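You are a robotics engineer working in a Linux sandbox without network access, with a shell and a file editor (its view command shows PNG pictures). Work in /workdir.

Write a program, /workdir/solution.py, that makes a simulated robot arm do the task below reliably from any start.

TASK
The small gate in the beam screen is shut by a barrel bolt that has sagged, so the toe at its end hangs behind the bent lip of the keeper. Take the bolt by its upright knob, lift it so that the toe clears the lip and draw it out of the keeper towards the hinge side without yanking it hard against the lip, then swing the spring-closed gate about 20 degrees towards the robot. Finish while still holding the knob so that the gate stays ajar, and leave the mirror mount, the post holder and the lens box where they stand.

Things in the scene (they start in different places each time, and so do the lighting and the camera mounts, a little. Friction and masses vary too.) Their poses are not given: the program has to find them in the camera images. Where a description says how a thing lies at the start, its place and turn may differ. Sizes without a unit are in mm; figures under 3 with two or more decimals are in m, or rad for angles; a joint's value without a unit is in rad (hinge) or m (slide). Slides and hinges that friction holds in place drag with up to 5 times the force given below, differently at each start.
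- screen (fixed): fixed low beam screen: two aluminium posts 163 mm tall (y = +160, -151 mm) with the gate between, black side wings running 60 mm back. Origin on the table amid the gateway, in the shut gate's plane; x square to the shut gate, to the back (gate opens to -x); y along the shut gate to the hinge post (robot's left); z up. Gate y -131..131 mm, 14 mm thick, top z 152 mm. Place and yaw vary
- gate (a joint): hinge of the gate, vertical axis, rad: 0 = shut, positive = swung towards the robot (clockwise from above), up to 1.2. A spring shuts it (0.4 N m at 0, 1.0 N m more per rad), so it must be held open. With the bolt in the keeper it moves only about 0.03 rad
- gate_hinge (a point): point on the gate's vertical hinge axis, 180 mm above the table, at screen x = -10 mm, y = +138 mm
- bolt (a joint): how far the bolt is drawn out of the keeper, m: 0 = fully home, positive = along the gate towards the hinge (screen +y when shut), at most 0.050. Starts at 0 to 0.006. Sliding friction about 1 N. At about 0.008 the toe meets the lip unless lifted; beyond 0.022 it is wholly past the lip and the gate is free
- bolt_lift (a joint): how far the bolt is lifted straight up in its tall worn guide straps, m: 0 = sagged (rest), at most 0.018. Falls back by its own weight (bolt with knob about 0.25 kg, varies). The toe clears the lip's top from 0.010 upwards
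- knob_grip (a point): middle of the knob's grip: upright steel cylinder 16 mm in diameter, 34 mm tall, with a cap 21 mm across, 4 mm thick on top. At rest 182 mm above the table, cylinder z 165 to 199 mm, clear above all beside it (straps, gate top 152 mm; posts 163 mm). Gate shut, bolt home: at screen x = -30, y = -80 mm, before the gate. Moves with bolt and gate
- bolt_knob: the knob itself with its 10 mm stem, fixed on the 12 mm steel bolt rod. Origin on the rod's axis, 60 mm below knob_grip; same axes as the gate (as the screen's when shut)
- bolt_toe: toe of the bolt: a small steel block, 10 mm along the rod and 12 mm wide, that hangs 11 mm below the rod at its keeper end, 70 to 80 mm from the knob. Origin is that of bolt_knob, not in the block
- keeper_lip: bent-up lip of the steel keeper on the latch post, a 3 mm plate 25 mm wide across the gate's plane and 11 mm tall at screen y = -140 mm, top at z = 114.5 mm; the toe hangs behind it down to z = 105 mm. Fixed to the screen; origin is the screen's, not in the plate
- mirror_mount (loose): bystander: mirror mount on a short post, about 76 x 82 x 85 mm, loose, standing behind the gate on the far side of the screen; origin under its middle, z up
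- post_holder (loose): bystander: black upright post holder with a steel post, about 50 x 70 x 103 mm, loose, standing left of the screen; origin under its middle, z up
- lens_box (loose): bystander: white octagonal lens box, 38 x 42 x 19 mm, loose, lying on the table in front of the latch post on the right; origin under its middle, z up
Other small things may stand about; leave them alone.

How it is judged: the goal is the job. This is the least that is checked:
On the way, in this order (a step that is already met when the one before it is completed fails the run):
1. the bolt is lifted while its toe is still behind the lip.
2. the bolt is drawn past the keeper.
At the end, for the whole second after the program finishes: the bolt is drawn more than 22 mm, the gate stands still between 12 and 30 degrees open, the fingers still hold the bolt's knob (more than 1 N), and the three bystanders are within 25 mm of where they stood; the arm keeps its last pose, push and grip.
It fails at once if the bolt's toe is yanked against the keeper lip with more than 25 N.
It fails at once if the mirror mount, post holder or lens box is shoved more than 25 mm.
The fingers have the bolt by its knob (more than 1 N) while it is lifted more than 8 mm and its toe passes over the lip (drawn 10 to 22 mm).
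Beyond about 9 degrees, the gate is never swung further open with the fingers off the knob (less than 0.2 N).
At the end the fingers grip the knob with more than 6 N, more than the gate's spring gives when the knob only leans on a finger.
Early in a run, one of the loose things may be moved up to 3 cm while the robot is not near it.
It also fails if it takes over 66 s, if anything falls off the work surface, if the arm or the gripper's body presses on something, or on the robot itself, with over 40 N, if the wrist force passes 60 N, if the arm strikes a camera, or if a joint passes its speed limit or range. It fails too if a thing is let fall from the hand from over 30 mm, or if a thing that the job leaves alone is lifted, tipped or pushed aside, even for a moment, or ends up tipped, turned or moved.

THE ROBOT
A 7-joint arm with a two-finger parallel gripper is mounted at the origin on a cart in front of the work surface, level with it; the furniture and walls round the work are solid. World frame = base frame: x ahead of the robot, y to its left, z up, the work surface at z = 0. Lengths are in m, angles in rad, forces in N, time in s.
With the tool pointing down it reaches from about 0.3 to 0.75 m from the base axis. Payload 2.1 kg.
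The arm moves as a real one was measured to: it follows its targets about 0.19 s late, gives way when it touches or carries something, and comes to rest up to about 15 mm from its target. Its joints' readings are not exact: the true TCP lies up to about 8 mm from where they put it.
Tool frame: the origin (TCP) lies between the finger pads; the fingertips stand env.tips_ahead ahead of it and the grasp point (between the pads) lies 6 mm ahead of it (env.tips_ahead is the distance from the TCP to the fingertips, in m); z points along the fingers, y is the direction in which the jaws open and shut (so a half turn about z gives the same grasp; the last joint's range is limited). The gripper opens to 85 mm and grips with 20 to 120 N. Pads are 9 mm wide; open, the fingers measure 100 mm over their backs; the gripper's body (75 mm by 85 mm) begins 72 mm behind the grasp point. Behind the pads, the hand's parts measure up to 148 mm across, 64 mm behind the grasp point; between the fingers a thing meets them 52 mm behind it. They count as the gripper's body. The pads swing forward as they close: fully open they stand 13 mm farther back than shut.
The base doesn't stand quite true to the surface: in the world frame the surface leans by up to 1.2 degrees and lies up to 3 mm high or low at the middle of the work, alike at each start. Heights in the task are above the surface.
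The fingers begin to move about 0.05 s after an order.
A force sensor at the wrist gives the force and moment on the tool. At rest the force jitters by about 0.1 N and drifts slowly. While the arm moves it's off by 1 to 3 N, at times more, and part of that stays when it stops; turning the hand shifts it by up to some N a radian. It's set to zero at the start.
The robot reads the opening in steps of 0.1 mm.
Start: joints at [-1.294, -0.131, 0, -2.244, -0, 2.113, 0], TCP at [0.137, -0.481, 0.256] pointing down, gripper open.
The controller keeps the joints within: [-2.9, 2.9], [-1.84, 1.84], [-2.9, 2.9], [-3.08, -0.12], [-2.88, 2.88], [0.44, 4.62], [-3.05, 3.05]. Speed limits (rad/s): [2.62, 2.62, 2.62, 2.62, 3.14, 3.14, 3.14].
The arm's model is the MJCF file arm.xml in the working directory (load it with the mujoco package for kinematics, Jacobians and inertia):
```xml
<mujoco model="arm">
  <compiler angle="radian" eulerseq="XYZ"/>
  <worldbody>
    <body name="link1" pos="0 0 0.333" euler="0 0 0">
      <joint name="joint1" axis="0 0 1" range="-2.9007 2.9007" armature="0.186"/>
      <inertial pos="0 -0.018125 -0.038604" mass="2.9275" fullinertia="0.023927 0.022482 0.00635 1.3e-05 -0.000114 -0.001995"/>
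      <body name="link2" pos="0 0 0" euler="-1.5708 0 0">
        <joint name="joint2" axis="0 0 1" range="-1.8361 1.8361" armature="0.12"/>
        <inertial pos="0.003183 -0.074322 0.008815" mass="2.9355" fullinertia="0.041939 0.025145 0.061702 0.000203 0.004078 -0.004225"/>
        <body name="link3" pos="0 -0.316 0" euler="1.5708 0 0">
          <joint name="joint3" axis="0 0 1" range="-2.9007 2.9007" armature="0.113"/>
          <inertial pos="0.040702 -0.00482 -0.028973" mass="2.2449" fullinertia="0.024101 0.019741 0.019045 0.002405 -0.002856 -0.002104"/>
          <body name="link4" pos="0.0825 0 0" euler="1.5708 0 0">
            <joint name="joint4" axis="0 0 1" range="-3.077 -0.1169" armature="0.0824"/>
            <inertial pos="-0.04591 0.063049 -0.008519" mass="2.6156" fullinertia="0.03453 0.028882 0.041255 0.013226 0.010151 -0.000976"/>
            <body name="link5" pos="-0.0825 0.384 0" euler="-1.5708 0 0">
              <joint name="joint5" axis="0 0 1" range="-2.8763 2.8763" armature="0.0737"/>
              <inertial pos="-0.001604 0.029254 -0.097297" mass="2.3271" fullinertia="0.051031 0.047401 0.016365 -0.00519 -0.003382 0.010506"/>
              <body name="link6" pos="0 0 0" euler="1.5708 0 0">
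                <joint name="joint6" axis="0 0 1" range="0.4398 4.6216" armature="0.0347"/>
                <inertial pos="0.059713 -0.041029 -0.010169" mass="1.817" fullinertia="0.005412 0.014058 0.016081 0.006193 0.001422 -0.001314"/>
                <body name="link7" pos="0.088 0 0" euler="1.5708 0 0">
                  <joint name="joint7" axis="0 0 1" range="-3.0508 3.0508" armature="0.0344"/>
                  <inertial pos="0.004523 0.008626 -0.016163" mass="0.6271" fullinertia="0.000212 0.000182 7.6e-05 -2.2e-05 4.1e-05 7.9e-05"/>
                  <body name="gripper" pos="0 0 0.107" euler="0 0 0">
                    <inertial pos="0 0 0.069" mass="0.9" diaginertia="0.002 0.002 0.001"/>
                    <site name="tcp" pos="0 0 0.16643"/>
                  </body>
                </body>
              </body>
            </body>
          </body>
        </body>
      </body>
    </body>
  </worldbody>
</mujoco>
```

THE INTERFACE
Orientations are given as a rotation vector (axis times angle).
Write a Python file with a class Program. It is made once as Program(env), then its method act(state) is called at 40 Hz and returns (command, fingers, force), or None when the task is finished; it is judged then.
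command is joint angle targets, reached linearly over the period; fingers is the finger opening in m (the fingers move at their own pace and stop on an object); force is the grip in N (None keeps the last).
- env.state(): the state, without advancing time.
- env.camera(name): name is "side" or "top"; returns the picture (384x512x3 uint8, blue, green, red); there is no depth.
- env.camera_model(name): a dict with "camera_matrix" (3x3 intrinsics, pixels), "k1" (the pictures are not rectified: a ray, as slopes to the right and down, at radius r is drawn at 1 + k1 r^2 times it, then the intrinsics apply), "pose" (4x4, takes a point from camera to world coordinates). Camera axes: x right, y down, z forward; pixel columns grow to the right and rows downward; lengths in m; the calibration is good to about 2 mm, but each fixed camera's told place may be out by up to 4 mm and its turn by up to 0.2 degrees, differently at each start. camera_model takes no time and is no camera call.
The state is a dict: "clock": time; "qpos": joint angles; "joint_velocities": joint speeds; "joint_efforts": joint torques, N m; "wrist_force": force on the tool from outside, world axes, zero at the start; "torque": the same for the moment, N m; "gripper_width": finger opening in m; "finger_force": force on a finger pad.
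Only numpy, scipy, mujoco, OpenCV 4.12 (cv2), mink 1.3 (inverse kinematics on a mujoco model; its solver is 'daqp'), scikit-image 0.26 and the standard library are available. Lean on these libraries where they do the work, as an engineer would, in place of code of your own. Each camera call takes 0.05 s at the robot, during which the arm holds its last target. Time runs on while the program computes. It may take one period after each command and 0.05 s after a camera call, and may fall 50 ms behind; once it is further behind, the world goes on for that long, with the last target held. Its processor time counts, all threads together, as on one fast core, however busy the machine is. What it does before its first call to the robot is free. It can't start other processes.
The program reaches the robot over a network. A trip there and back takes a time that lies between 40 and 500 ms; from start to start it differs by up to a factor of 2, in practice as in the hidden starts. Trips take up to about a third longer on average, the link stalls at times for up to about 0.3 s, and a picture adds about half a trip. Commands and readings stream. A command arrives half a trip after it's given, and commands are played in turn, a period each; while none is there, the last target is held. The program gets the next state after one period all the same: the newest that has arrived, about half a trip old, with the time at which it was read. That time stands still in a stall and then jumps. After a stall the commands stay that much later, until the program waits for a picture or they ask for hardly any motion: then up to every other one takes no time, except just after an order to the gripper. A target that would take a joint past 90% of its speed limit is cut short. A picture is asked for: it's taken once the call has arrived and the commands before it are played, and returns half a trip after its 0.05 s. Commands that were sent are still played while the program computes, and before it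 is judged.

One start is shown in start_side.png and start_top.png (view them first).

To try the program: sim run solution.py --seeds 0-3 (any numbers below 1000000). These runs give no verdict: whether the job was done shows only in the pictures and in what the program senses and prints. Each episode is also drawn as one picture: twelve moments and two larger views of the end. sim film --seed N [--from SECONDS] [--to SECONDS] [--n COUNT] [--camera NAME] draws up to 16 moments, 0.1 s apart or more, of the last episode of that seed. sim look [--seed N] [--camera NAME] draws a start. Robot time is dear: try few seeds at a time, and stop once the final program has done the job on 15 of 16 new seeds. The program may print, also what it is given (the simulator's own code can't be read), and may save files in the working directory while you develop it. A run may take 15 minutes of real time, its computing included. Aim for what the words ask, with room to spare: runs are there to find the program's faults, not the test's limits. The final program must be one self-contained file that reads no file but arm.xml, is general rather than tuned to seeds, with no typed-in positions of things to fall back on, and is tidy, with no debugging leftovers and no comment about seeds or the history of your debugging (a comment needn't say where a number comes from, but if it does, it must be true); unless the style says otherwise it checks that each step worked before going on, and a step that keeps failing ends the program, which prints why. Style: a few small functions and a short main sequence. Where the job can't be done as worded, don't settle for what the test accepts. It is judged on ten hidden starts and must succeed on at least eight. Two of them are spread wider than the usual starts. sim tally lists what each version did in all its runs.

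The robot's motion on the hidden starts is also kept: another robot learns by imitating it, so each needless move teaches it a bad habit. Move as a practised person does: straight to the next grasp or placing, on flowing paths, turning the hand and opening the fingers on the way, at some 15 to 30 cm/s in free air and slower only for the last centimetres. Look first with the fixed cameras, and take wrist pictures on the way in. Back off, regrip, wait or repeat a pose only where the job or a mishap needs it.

View /workdir/start_side.png

View /workdir/start_top.png

```bash
cd /workdir; ls -la; sim --help; sim run --help; sim look --help; nproc
```

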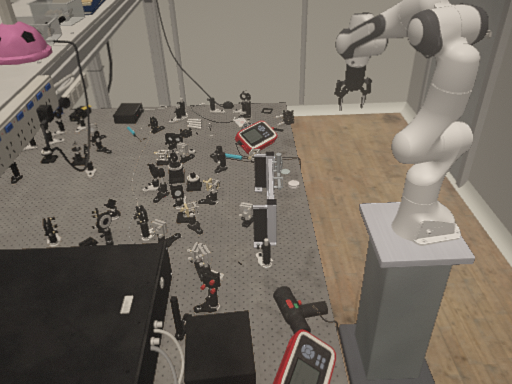

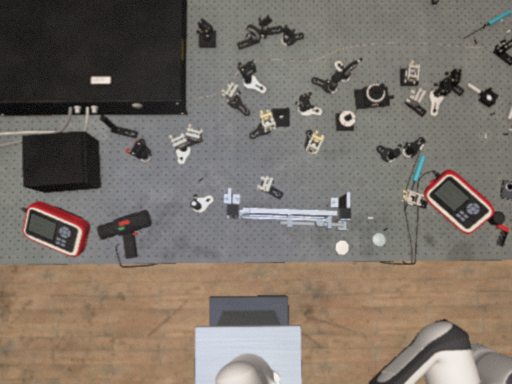

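```text
total 636
drwxr-xr-x  3 agent agent   4096 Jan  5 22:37 .
drwxr-xr-x 23 root  root    4096 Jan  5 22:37 ..
-rw-r--r--  1 agent agent   2520 Jan  1  1970 arm.xml
drwxr-xr-x  2 agent agent   4096 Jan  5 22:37 pics
-rw-r--r--  1 agent agent 302402 Jan  1  1970 start_side.png
-rw-r--r--  1 agent agent 331568 Jan  1  1970 start_top.png
usage: sim [-h] {run,look,film,tally} ...

positional arguments:
  {run,look,film,tally}

options:
  -h, --help            show this help message and exit
usage: sim run [-h] [--seeds SEEDS] [--film] program

positional arguments:
  program

options:
  -h, --help     show this help message and exit
  --seeds SEEDS
  --film
usage: sim look [-h] [--seed SEED] [--camera CAMERA]

options:
  -h, --help       show this help message and exit
  --seed SEED
  --camera CAMERA
4
```

```bash
cd /workdir; mkdir -p data; cat > grab.py <<'E'
import numpy as np, cv2, pickle, time, os
class Program:
    def __init__(s, env):
        s.env=env
        d={}
        for n in ("top","side"):
            d[n]=env.camera(n); d[n+'_m']=env.camera_model(n); print(env.state()['clock'])
        d['top2']=env.camera('top')
        d['state']=env.state()
        print(d['top_m'],d['side_m'],d['state'],env.tips_ahead)
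        f='data/g_%d.pkl'%(time.time()*1000); print(f)
        pickle.dump(d,open(f,'wb'))
    def act(s,st): return None
E
sim run grab.py --seeds 0-7; ls data pics
```

```text
seed 0: ran (3.39 s)
  peaks (forces smoothed over 0.04 s; joint_speed as a share of its limit): {'wrist_N': 0.04, 'joint_speed': 0.0}
  printed:
    0.5
    1.2167
    {'camera_matrix': array([[466.04751969,   0.        , 254.70753936],
           [  0.        , 466.04751969, 193.54169222],
           [  0.        ,   0.        ,   1.        ]]), 'k1': -0.015414309581109191, 'pose': array([[ 0.00412654, -0.99423529,  0.10714088,  0.39498105],
           [-0.99997695, -0.00468033, -0.00491784,  0.00796909],
           [ 0.00539094, -0.10711811, -0.99423169,  1.4335141 ],
           [ 0.        ,  0.        ,  0.        ,  1.        ]])} {'camera_matrix': array([[450.14197626,   0.        , 262.57376698],
           [  0.        , 450.14197626, 197.48042417],
           [  0.        ,   0.        ,   1.        ]]), 'k1': 0.016005061864884568, 'pose': array([[-0.99950976,  0.01558007, -0.0271568 ,  0.55716502],
           [ 0.03123064,  0.55733047, -0.8297032 ,  1.18847974],
           [ 0.00220847, -0.83014457, -0.55754382,  0.94629038],
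           [ 0.        ,  0.        ,  0.        ,  1.        ]])} {'clock': 1.8917, 'qpos': array([-1.29400269e+00, -1.29565308e-01, -8.72542117e-07, -2.24347489e+00,
           -5.54391850e-07,  2.11243477e+00, -8.97655700e-07]), 'joint_velocities': array([ 1.06998675e-03,  6.75818882e-04, -3.48827716e-04,  4.47192946e-05,
           -9.60400327e-04, -7.81977682e-04, -2.10930388e-03]), 'joint_efforts': array([  0.42583606, -26.450088  ,   0.33673241,  23.16573149,
             0.74066502,   2.38832468,   0.09637439]), 'wrist_force': array([0.05510254, 0.02994051, 0.00267861]), 'torque': array([-0.00242582, -0.00224804,  0.00431563]), 'finger_force': 0.0, 'gripper_width': 0.08544600000000001} 0.025
    data/g_1799188674453.pkl
seed 1: ran (4.01 s)
  peaks (forces smoothed over 0.04 s; joint_speed as a share of its limit): {'wrist_N': 0.04, 'joint_speed': 0.0}
  printed:
    0.6
    1.5667
    {'camera_matrix': array([[466.04751969,   0.        , 254.70753936],
           [  0.        , 466.04751969, 193.54169222],
           [  0.        ,   0.        ,   1.        ]]), 'k1': -0.015414309581109191, 'pose': array([[-0.01919251, -0.99641009,  0.08245356,  0.39718905],
           [-0.99976874,  0.01832601, -0.01125298, -0.00348623],
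           [ 0.00970154, -0.08265046, -0.99653138,  1.43062477],
           [ 0.        ,  0.        ,  0.        ,  1.        ]])} {'camera_matrix': array([[450.14197626,   0.        , 262.57376698],
           [  0.        , 450.14197626, 197.48042417],
           [  0.        ,   0.        ,   1.        ]]), 'k1': 0.016005061864884568, 'pose': array([[-0.99898794,  0.019677  , -0.0404463 ,  0.57502125],
           [ 0.0444537 ,  0.56892574, -0.82118657,  1.19375624],
           [ 0.00685245, -0.82215347, -0.56922467,  0.96897936],
           [ 0.        ,  0.        ,  0.        ,  1.        ]])} {'clock': 2.3667, 'qpos': array([-1.29400137e+00, -1.29564756e-01,  2.14034153e-06, -2.24347601e+00,
            3.93328020e-06,  2.11243663e+00,  1.27569570e-06]), 'joint_velocities': array([-0.00022858,  0.00035574, -0.00114041, -0.00033725,  0.00115857,
            0.0001614 , -0.00164766]), 'joint_efforts': array([ 4.16890344e-01, -2.65083481e+01,  3.08489630e-01,  2.32745079e+01,
            7.63244987e-01,  2.46675742e+00,  1.84414040e-02]), 'wrist_force': array([ 0.07252722, -0.05015917, -0.02518835]), 'torque': array([-0.00562333, -0.00210384, -0.00180911]), 'finger_force': 0.0, 'gripper_width': 0.08544600000000001} 0.025
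    data/g_1799188674876.pkl
seed 2: ran (3.71 s)
  peaks (forces smoothed over 0.04 s; joint_speed as a share of its limit): {'wrist_N': 0.04, 'joint_speed': 0.0}
  printed:
    0.5583
    1.3583
    {'camera_matrix': array([[466.04751969,   0.        , 254.70753936],
           [  0.        , 466.04751969, 193.54169222],
           [  0.        ,   0.        ,   1.        ]]), 'k1': -0.015414309581109191, 'pose': array([[-2.90162533e-02, -9.94297230e-01,  1.02621027e-01,
             3.82094185e-01],
           [-9.99576991e-01,  2.90655880e-02, -1.01485570e-03,
            -9.96407865e-03],
           [-1.97367229e-03, -1.02607065e-01, -9.94720008e-01,
             1.45750208e+00],
           [ 0.00000000e+00,  0.00000000e+00,  0.00000000e+00,
             1.00000000e+00]])} {'camera_matrix': array([[450.14197626,   0.        , 262.57376698],
           [  0.        , 450.14197626, 197.48042417],
           [  0.        ,   0.        ,   1.        ]]), 'k1': 0.016005061864884568, 'pose': array([[-0.9993258 ,  0.02507528, -0.02681757,  0.57947063],
           [ 0.03633797,  0.57118429, -0.82001711,  1.18745365],
           [-0.00524439, -0.82043875, -0.57171038,  0.96366911],
           [ 0.        ,  0.        ,  0.        ,  1.        ]])} {'clock': 2.15, 'qpos': array([-1.29399759e+00, -1.29563270e-01,  2.79379368e-06, -2.24347253e+00,
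            3.73026692e-06,  2.11243516e+00, -2.20853214e-06]), 'joint_velocities': array([-0.00047472, -0.00097761, -0.00069096, -0.00020767,  0.00020109,
            0.00045906, -0.00077147]), 'joint_efforts': array([  0.28585188, -26.46863916,   0.2175618 ,  23.29721287,
             0.64003112,   2.4119618 ,   0.03046002]), 'wrist_force': array([-0.03697114, -0.19169902, -0.07610348]), 'torque': array([-0.00433128,  0.00349219,  0.00076506]), 'finger_force': 0.0, 'gripper_width': 0.08544600000000001} 0.025
    data/g_1799188674860.pkl
seed 3: ran (3.4 s)
  peaks (forces smoothed over 0.04 s; joint_speed as a share of its limit): {'wrist_N': 0.04, 'joint_speed': 0.0}
  printed:
    0.5
    1.1667
    {'camera_matrix': array([[466.04751969,   0.        , 254.70753936],
           [  0.        , 466.04751969, 193.54169222],
           [  0.        ,   0.        ,   1.        ]]), 'k1': -0.015414309581109191, 'pose': array([[-1.25805277e-02, -9.95861386e-01,  9.00101714e-02,
             3.97508284e-01],
           [-9.99919737e-01,  1.26644980e-02,  3.61810414e-04,
            -1.05308055e-02],
           [-1.50024666e-03, -8.99983951e-02, -9.95940780e-01,
             1.45261963e+00],
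           [ 0.00000000e+00,  0.00000000e+00,  0.00000000e+00,
             1.00000000e+00]])} {'camera_matrix': array([[450.14197626,   0.        , 262.57376698],
           [  0.        , 450.14197626, 197.48042417],
           [  0.        ,   0.        ,   1.        ]]), 'k1': 0.016005061864884568, 'pose': array([[-0.99933424, -0.03088089, -0.0194279 ,  0.55702665],
           [-0.00194096,  0.57675289, -0.81691636,  1.18409212],
           [ 0.0364322 , -0.81633478, -0.57642885,  0.96035149],
           [ 0.        ,  0.        ,  0.        ,  1.        ]])} {'clock': 1.8833, 'qpos': array([-1.29400084e+00, -1.29562464e-01,  4.21009104e-06, -2.24347141e+00,
            1.11543890e-06,  2.11243142e+00,  2.28621542e-07]), 'joint_velocities': array([-6.19591602e-05, -7.85628362e-04, -4.90421783e-04, -3.81371099e-04,
           -9.92661048e-04, -6.34851347e-05,  1.67797352e-04]), 'joint_efforts': array([  0.38623115, -26.49959299,   0.3390488 ,  23.20660257,
             0.70958061,   2.5190851 ,   0.07299734]), 'wrist_force': array([-0.05714953,  0.07578127, -0.10994898]), 'torque': array([0.00249032, 0.00130137, 0.00615375]), 'finger_force': 0.0, 'gripper_width': 0.08544600000000001} 0.025
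    data/g_1799188674482.pkl
seed 4: ran (3.66 s)
  peaks (forces smoothed over 0.04 s; joint_speed as a share of its limit): {'wrist_N': 0.04, 'joint_speed': 0.0}
  printed:
    0.5417
    1.3167
    {'camera_matrix': array([[466.04751969,   0.        , 254.70753936],
           [  0.        , 466.04751969, 193.54169222],
           [  0.        ,   0.        ,   1.        ]]), 'k1': -0.015414309581109191, 'pose': array([[-0.03086019, -0.99342565,  0.1102412 ,  0.39862556],
           [-0.999493  ,  0.02980643, -0.01119432, -0.00400677],
           [ 0.00783483, -0.11053077, -0.99384182,  1.42800613],
           [ 0.        ,  0.        ,  0.        ,  1.        ]])} {'camera_matrix': array([[450.14197626,   0.        , 262.57376698],
           [  0.        , 450.14197626, 197.48042417],
           [  0.        ,   0.        ,   1.        ]]), 'k1': 0.016005061864884568, 'pose': array([[-0.99931991, -0.03203867, -0.01825465,  0.56509535],
           [-0.00281151,  0.55981294, -0.82861424,  1.19573005],
           [ 0.03676689, -0.82799939, -0.5595223 ,  0.97018203],
           [ 0.        ,  0.        ,  0.        ,  1.        ]])} {'clock': 2.1083, 'qpos': array([-1.29400064e+00, -1.29565046e-01, -2.12138554e-06, -2.24347489e+00,
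           -1.95566948e-06,  2.11243680e+00, -4.14043711e-06]), 'joint_velocities': array([-5.98607386e-05, -1.35475249e-03,  2.47275369e-04, -2.15457277e-04,
            5.24183739e-04, -1.44006846e-04, -2.71529010e-04]), 'joint_efforts': array([  0.38467541, -26.4682143 ,   0.3454873 ,  23.21034524,
             0.71797071,   2.40475118,   0.07810423]), 'wrist_force': array([-0.09758346,  0.09067832,  0.01503383]), 'torque': array([-0.00029275,  0.00294266,  0.00480155]), 'finger_force': 0.0, 'gripper_width': 0.08544600000000001} 0.025
    data/g_1799188680781.pkl
seed 5: ran (3.97 s)
  peaks (forces smoothed over 0.04 s; joint_speed as a share of its limit): {'wrist_N': 0.04, 'joint_speed': 0.0}
  printed:
    0.6167
    1.5667
    {'camera_matrix': array([[466.04751969,   0.        , 254.70753936],
           [  0.        , 466.04751969, 193.54169222],
           [  0.        ,   0.        ,   1.        ]]), 'k1': -0.015414309581109191, 'pose': array([[-0.018808  , -0.99307753,  0.11594512,  0.37183335],
           [-0.99980993,  0.01808543, -0.00728099, -0.00397416],
           [ 0.00513368, -0.11606002, -0.99322893,  1.45920813],
           [ 0.        ,  0.        ,  0.        ,  1.        ]])} {'camera_matrix': array([[450.14197626,   0.        , 262.57376698],
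           [  0.        , 450.14197626, 197.48042417],
           [  0.        ,   0.        ,   1.        ]]), 'k1': 0.016005061864884568, 'pose': array([[-0.99824659,  0.03617069, -0.04685538,  0.58784665],
           [ 0.05913104,  0.57331886, -0.81719582,  1.18453085],
           [-0.00269546, -0.81853354, -0.57445241,  0.95258886],
           [ 0.        ,  0.        ,  0.        ,  1.        ]])} {'clock': 2.3917, 'qpos': array([-1.29400203e+00, -1.29565707e-01, -4.17512051e-06, -2.24347544e+00,
           -1.63303962e-06,  2.11243273e+00,  1.53085247e-06]), 'joint_velocities': array([ 1.77250395e-04,  2.48917355e-05,  6.70767389e-04, -3.82653363e-04,
           -9.58706830e-04, -1.36449967e-04,  4.01126765e-04]), 'joint_efforts': array([ 3.38156621e-01, -2.65424892e+01,  3.14013722e-01,  2.32275112e+01,
            6.64763814e-01,  2.38008637e+00, -1.11097791e-02]), 'wrist_force': array([-0.13614662, -0.1014189 ,  0.0082767 ]), 'torque': array([-0.00737326,  0.01104988,  0.01209121]), 'finger_force': 0.0, 'gripper_width': 0.08544600000000001} 0.025
    data/g_1799188681020.pkl
seed 6: ran (3.3 s)
  peaks (forces smoothed over 0.04 s; joint_speed as a share of its limit): {'wrist_N': 0.04, 'joint_speed': 0.0}
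  printed:
    0.4167
    0.95
    {'camera_matrix': array([[466.04751969,   0.        , 254.70753936],
           [  0.        , 466.04751969, 193.54169222],
           [  0.        ,   0.        ,   1.        ]]), 'k1': -0.015414309581109191, 'pose': array([[ 2.39169812e-02, -9.94730458e-01,  9.96960083e-02,
             3.80545651e-01],
           [-9.99713945e-01, -2.38055458e-02,  2.30739615e-03,
            -2.24158409e-02],
           [ 7.80806673e-05, -9.97226757e-02, -9.95015267e-01,
             1.45492802e+00],
           [ 0.00000000e+00,  0.00000000e+00,  0.00000000e+00,
             1.00000000e+00]])} {'camera_matrix': array([[450.14197626,   0.        , 262.57376698],
           [  0.        , 450.14197626, 197.48042417],
           [  0.        ,   0.        ,   1.        ]]), 'k1': 0.016005061864884568, 'pose': array([[-0.99961924,  0.00254169, -0.02747583,  0.56096443],
           [ 0.02378934,  0.5838889 , -0.81148495,  1.18085514],
           [ 0.01398029, -0.81182959, -0.58372704,  0.97008656],
           [ 0.        ,  0.        ,  0.        ,  1.        ]])} {'clock': 1.7833, 'qpos': array([-1.29399768e+00, -1.29563556e-01,  2.85601279e-06, -2.24346848e+00,
           -6.54835896e-07,  2.11243408e+00, -3.74969153e-07]), 'joint_velocities': array([ 0.00058866, -0.00011783,  0.00109336, -0.00078714,  0.00088668,
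            0.00012576, -0.00147274]), 'joint_efforts': array([  0.44363265, -26.46719791,   0.35216062,  23.23900397,
             0.704948  ,   2.40387739,   0.04552355]), 'wrist_force': array([-0.05604908,  0.1141179 ,  0.1254254 ]), 'torque': array([ 0.00545288, -0.0041845 , -0.00324916]), 'finger_force': 0.0, 'gripper_width': 0.08544600000000001} 0.025
    data/g_1799188681094.pkl
seed 7: ran (4.12 s)
  peaks (forces smoothed over 0.04 s; joint_speed as a share of its limit): {'wrist_N': 0.04, 'joint_speed': 0.0}
  printed:
    0.775
    1.675
    {'camera_matrix': array([[466.04751969,   0.        , 254.70753936],
           [  0.        , 466.04751969, 193.54169222],
           [  0.        ,   0.        ,   1.        ]]), 'k1': -0.015414309581109191, 'pose': array([[-0.01497744, -0.99617994,  0.08603027,  0.39834315],
           [-0.99939893,  0.01222433, -0.03243974,  0.00778214],
           [ 0.03126415, -0.08646442, -0.99576426,  1.42564968],
           [ 0.        ,  0.        ,  0.        ,  1.        ]])} {'camera_matrix': array([[450.14197626,   0.        , 262.57376698],
           [  0.        , 450.14197626, 197.48042417],
           [  0.        ,   0.        ,   1.        ]]), 'k1': 0.016005061864884568, 'pose': array([[-0.99942393, -0.02141221, -0.02633104,  0.5589307 ],
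           [ 0.0097461 ,  0.56209475, -0.82701542,  1.1680549 ],
           [ 0.03250877, -0.82679562, -0.56156226,  0.93866359],
           [ 0.        ,  0.        ,  0.        ,  1.        ]])} {'clock': 2.525, 'qpos': array([-1.29400027e+00, -1.29564246e-01, -1.61883985e-06, -2.24347801e+00,
            2.78813719e-06,  2.11243761e+00,  1.99180909e-06]), 'joint_velocities': array([-0.00097263, -0.00109563,  0.00073436,  0.000787  ,  0.00026029,
            0.00023085, -0.00040717]), 'joint_efforts': array([  0.37409619, -26.52773093,   0.37409462,  23.27945301,
             0.69417443,   2.41070845,   0.05690567]), 'wrist_force': array([-0.17860917,  0.03204325, -0.02125139]), 'torque': array([-0.00283538, -0.00231288, -0.00142372]), 'finger_force': 0.0, 'gripper_width': 0.08544600000000001} 0.025
    data/g_1799188681900.pkl
8 run
data:
g_1799188674453.pkl
g_1799188674482.pkl
g_1799188674860.pkl
g_1799188674876.pkl
g_1799188680781.pkl
g_1799188681020.pkl
g_1799188681094.pkl
g_1799188681900.pkl

pics:
```

```bash
cd /workdir; cd data; i=0; for f in 674453 674876 674860 674482 680781 681020 681094 681900; do mv g_*$f.pkl s$i.pkl; i=$((i+1)); done; cd ..
cat > crop.py <<'E'
import pickle,cv2,numpy as np
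T=[];S=[]
for i in range(8):
    d=pickle.load(open(f'data/s{i}.pkl','rb'))
    T.append(cv2.resize(d['top'][165:265,180:380],None,fx=4.5,fy=4.5,interpolation=cv2.INTER_CUBIC))
    S.append(cv2.resize(d['side'][120:270,215:325],None,fx=4.5,fy=4.5,interpolation=cv2.INTER_CUBIC))
    print(np.std(d['top'].astype(float)-d['top2'])/1.41)
cv2.imwrite('T.png',np.vstack([np.hstack(T[i:i+2]) for i in range(0,8,2)]))
cv2.imwrite('S.png',np.vstack([np.hstack(S[i:i+4]) for i in range(0,8,4)]))
E
python crop.py
```

View /workdir/T.png

View /workdir/S.png

```text
2.355610125284977
2.40178480008703
2.3444685793047566
2.3895041009291154
2.4172088020333264
2.411002882369666
2.397017632205423
2.4187514928660434
```

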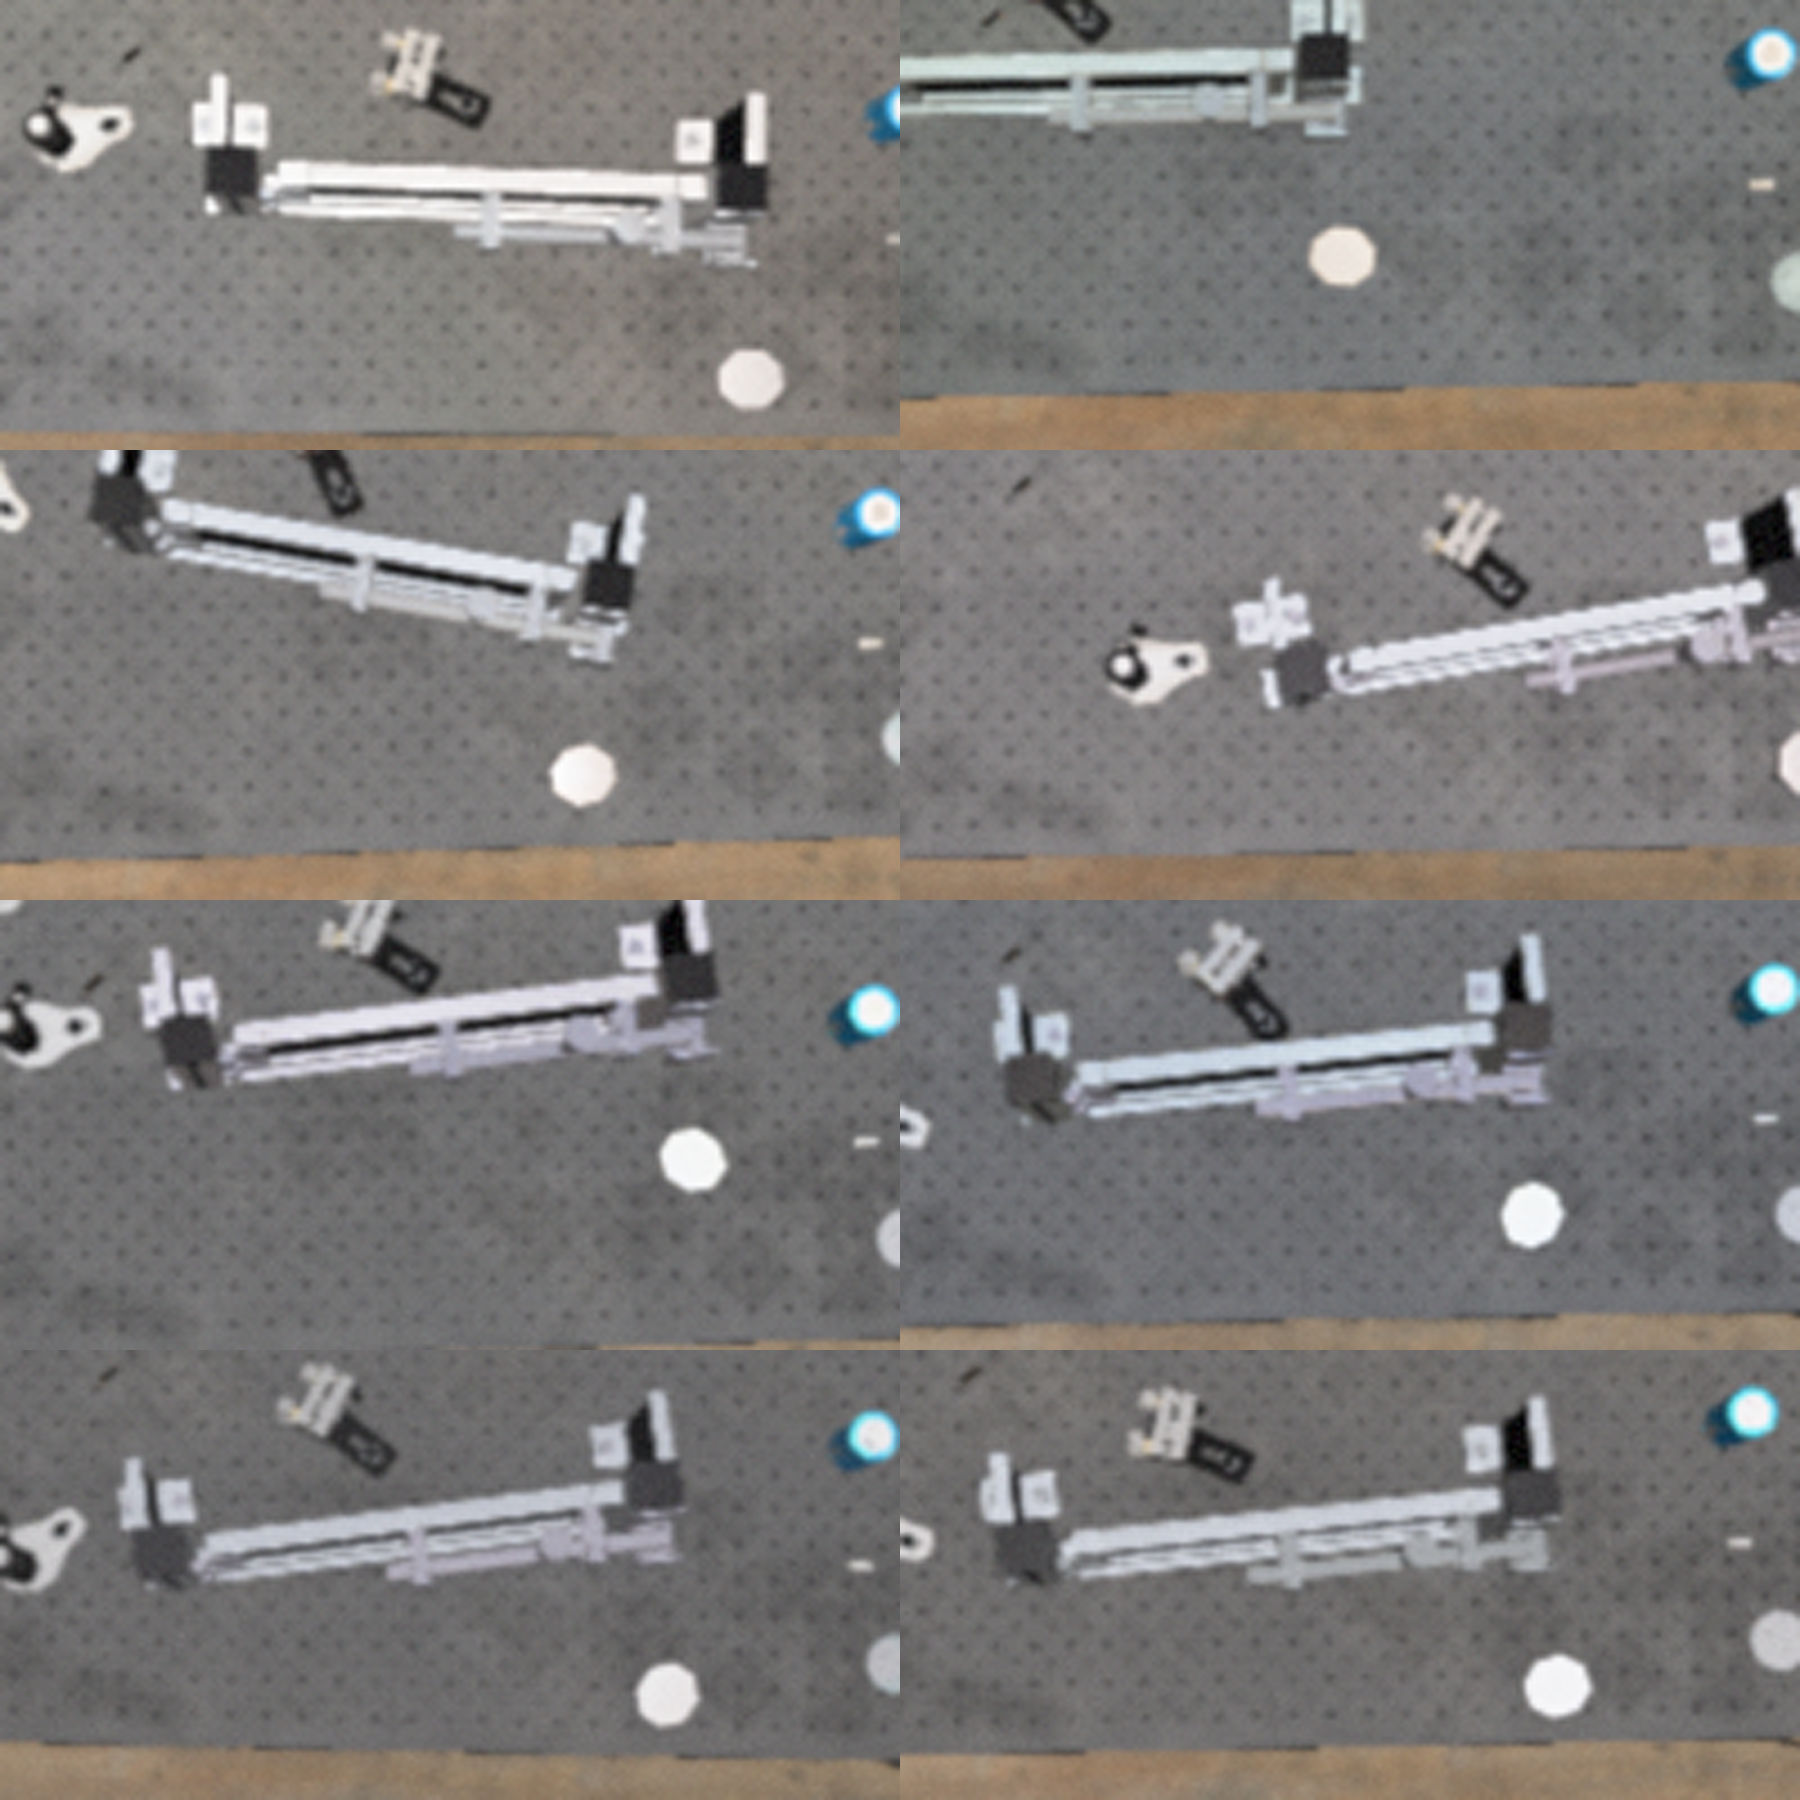

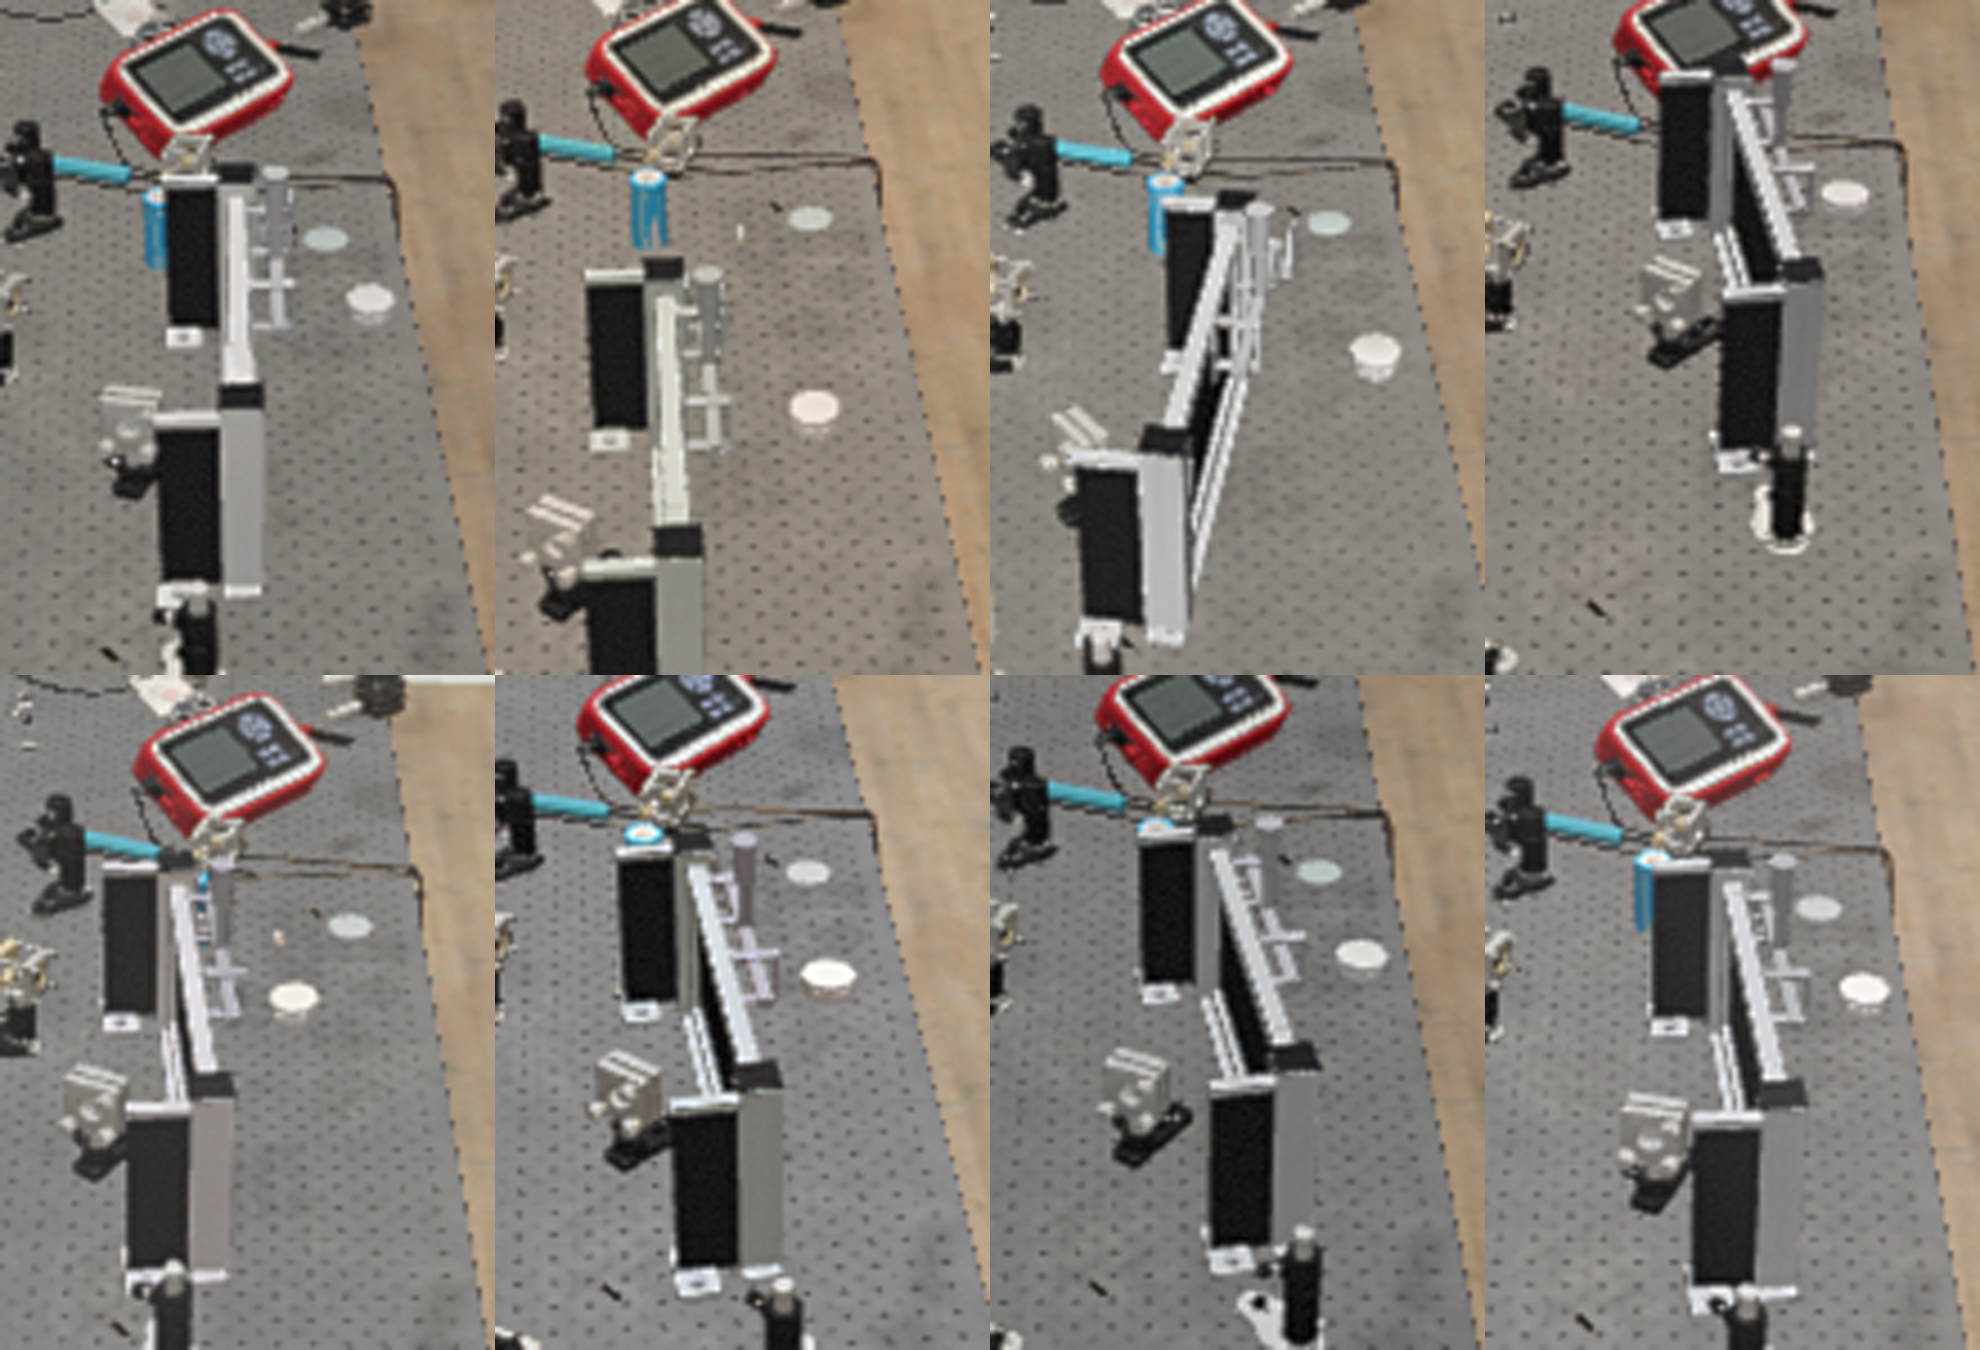

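```bash
cd /workdir; cat > vis.py <<'E'
import pickle,cv2,numpy as np,time
from scipy.optimize import minimize
from scipy.ndimage import map_coordinates
from scipy.spatial.transform import Rotation as Rot
def project(m,P):
    c=(P-m['pose'][:3,3])@m['pose'][:3,:3]
    r=c[...,:2]/c[...,2:]
    r=r*(1+m['k1']*(r**2).sum(-1,keepdims=True))
    K=m['camera_matrix']
    return r*[K[0,0],K[1,1]]+K[:2,2]
def rz(a): return Rot.from_euler('z',a).as_matrix()
def coarse(img,m):
    g=cv2.cvtColor(img,cv2.COLOR_BGR2GRAY).astype(np.float32)
    s=.003
    xs=np.arange(.2,.95,s); ys=np.arange(-.6,.6,s)
    X,Y=np.meshgrid(xs,ys,indexing='ij')
    uv=project(m,np.dstack([X,Y,0*X+.157])).astype(np.float32)
    plan=cv2.remap(g,uv,None,cv2.INTER_LINEAR,borderMode=cv2.BORDER_REPLICATE)
    plan=np.clip(np.log((plan+1)/np.median(plan)),-.4,.4)
    best=(-9,)
    a,b=np.meshgrid(np.arange(-50,51)*s,np.arange(-65,66)*s,indexing='ij')
    for yaw in np.radians(np.arange(-40,41,1.5)):
        x=a*np.cos(yaw)+b*np.sin(yaw); y=-a*np.sin(yaw)+b*np.cos(yaw)
        t=1.*((abs(x)<.007)&(abs(y)<.131))
        t-=.5*((abs(x-.016)<.007)&(abs(y)<.12))
        for py in(.16,-.151):
            t-=1.*((abs(x)<.015)&(abs(y-py)<.015))
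            t+=1.*((abs(x-.04)<.02)&(abs(y-py)<.005))
        r=cv2.matchTemplate(plan,(t/abs(t).sum()).astype(np.float32),cv2.TM_CCORR)
        _,v,_,(j,i)=cv2.minMaxLoc(r)
        if v>best[0]: best=(v,xs[i+50],ys[j+65],yaw)
    return best
if __name__=='__main__':
    out=[]
    for i in range(8):
        d=pickle.load(open(f'data/s{i}.pkl','rb'))
        t=time.process_time(); v,x,y,yaw=coarse(d['top'],d['top_m']); print(v,x,y,np.degrees(yaw),time.process_time()-t)
        a,b=np.meshgrid(np.arange(.08,-.07,-.0005),np.arange(.2,-.2,-.0005),indexing='ij')
        P=np.dstack([a,b,0*a+.157])@rz(yaw).T+[x,y,0]
        im=cv2.remap(d['top'],project(d['top_m'],P).astype(np.float32),None,cv2.INTER_CUBIC)
        im[::20,::20]=(0,0,255); im[160,::4]=(0,255,0); im[::4,[80,400,702]]=(0,255,0)
        out.append(im)
    cv2.imwrite('T.png',np.vstack([np.hstack(out[i:i+2]) for i in range(0,8,2)]))
E
python vis.py
```

View /workdir/T.png

```text
0.2616451382637024 0.5030000000000003 -0.09599999999999953 -1.0 0.0800736099999999
0.27363866567611694 0.5450000000000004 0.08400000000000063 0.5 0.07402938000000003
0.260471373796463 0.5390000000000004 -0.02699999999999947 -11.5 0.06857942000000006
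0.26396626234054565 0.48500000000000026 -0.20999999999999963 9.5 0.07504169999999988
0.27417778968811035 0.5510000000000004 -0.08699999999999952 5.0 0.07529030000000003
0.2602066397666931 0.5090000000000003 -0.05099999999999949 5.0 0.06985956000000004
0.26030370593070984 0.49100000000000027 -0.07499999999999951 9.5 0.07143367999999994
0.2724115550518036 0.48500000000000026 -0.0689999999999995 5.0 0.07439957900000005
```

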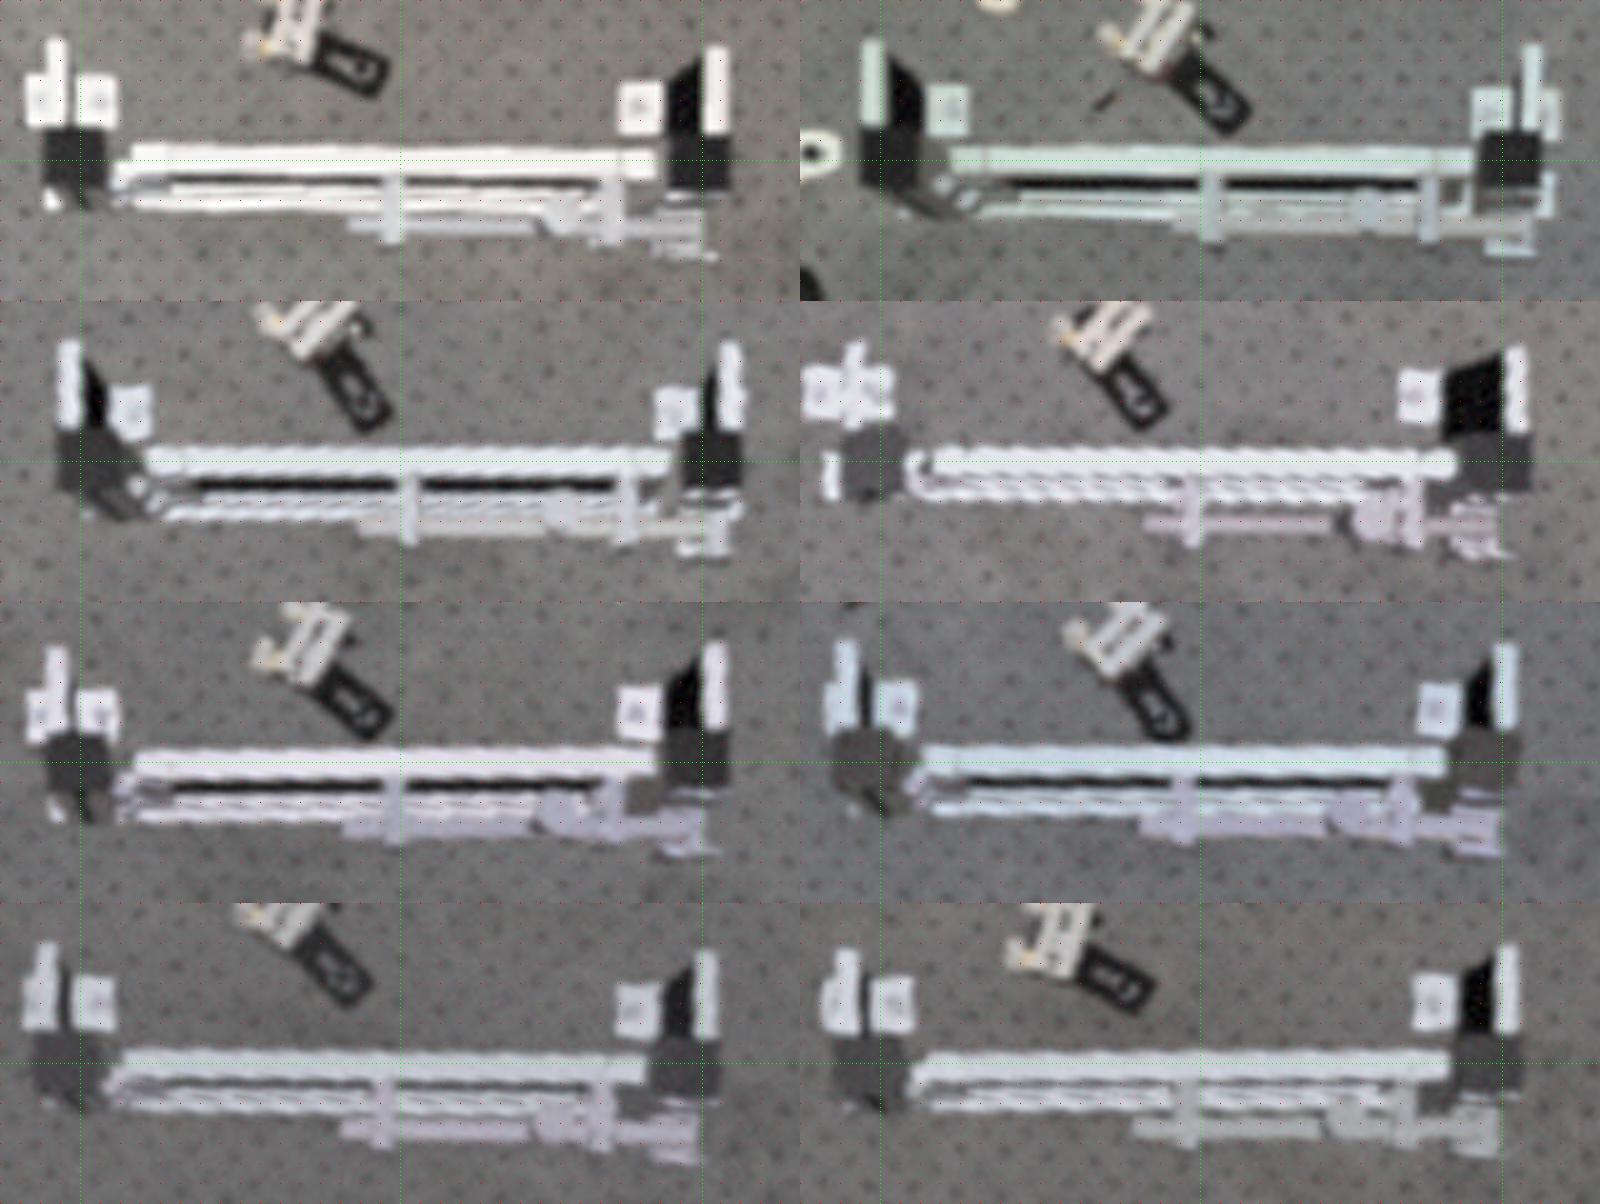

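```bash
cd /workdir; sed -i 's/t+=1.\*((abs(x-.04)<.02)&(abs(y-py)<.005))/t+=1.*((abs(x-.04)<.02)\&(abs(y-py-.01*np.sign(py))<.005))/' vis.py; cat > vis2.py <<'E'
from vis import *
def faces(wz=.155):
    return [(-.007,.007,-.131,.131,.152,1),(-.015,.015,.145,.175,.163,-1),(-.015,.015,-.166,-.136,.163,-1),(.015,.06,.165,.175,wz,1),(.015,.06,-.166,-.156,wz,1)]
def edges(F):
    P=[];N=[]
    for x0,x1,y0,y1,z,s in F:
        c=np.array([[x0,y0,z],[x1,y0,z],[x1,y1,z],[x0,y1,z]])
        for a,b in zip(c,np.roll(c,-1,0)):
            L=np.linalg.norm(b-a); n=int(np.clip(L/.002,8,50))
            P+=list(a+(b-a)*((np.arange(n)+.5)/n)[:,None]); N+=[s*(b-a)/L]*n
    return np.array(P),np.array(N)
def fit(img,m,p0,F,search=0):
    g=cv2.GaussianBlur(np.sqrt(cv2.cvtColor(img,cv2.COLOR_BGR2GRAY).astype(np.float32)),(0,0),.6)
    P,T=edges(F)
    def cost(p):
        R=rz(p[2]); W=P@R.T+[p[0],p[1],0]
        u=project(m,W); t=project(m,W+.001*T@R.T)-u; t/=np.linalg.norm(t,axis=1,keepdims=True)
        n=.8*np.c_[t[:,1],-t[:,0]]
        f=lambda q:map_coordinates(g,q[:,::-1].T,order=1,mode='nearest')
        return -(f(u+n)-f(u-n)).mean()
    p0=np.array(p0)
    if search:
        p0=min((p0+[a,b,0] for a in np.arange(-.015,.016,.003) for b in np.arange(-.028,.029,.004)),key=cost)
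    r=minimize(cost,p0,method='Nelder-Mead',options=dict(initial_simplex=np.vstack([p0,p0+np.diag([.002,.002,.01])]),xatol=1e-4,fatol=1e-3))
    return r.x,-r.fun
if __name__=='__main__':
  np.set_printoptions(precision=1,suppress=True)
  for wz in(.15,.153,.156,.159,.162):
    print(wz); o=[];ims=[]
    for i in range(8):
        d=pickle.load(open(f'data/s{i}.pkl','rb'))
        v,*p=coarse(d['top'],d['top_m'])
        a,sa=fit(d['top'],d['top_m'],p,faces(wz)); b,sb=fit(d['side'],d['side_m'],a,faces(wz),1)
        o.append(np.r_[(a-p)*1000,(b-a)*1000,sa*10,sb*10])
    print(np.mean(o,0),np.std(o,0))
    if wz==.159: print(np.array(o))
E
python vis2.py
```

```text
0.15
[ 0.4 -0.4 -2.9  1.1  2.1 -1.4 22.5 25.3] [0.8 0.8 6.  3.1 7.3 4.6 3.6 1.8]
0.153
[ 0.3 -0.2 -2.7  1.1  3.6 -0.9 22.4 26.3] [0.8 0.8 6.  3.1 6.7 4.3 3.5 1.3]
0.156
[ 0.2 -0.1 -2.5  1.1  5.3 -0.3 22.2 25.3] [0.8 0.8 6.1 3.1 6.6 4.1 3.5 1.1]
0.159
[ 0.2  0.  -2.4  1.1  7.5  0.2 21.9 22.2] [0.8 0.9 6.1 3.  5.8 3.7 3.5 1.4]
[[  0.1   0.1  -8.7  -3.4  14.6  -0.7  25.8  19.6]
 [  0.1   0.7  -4.2   2.3   0.2   0.7  24.9  22.4]
 [ -0.7  -1.4   0.    4.3  17.    8.8  26.6  23.7]
 [ -0.7   0.6  -5.   -2.1  -0.6  -1.   17.5  23. ]
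 [ -0.4   0.    7.8   6.3   4.8  -0.7  23.6  22. ]
 [  0.2  -0.6  -1.1   1.4   7.8   1.3  20.5  23.2]
 [  0.8  -0.9 -11.9  -0.7   7.1  -5.3  18.6  23.5]
 [  2.    1.6   4.1   0.7   9.4  -1.7  17.8  20.4]]
0.162
[ 0.1  0.1 -2.4  0.8 10.3 -0.6 21.5 19.2] [0.9 1.  6.1 2.9 4.9 3.3 3.5 1.5]
```

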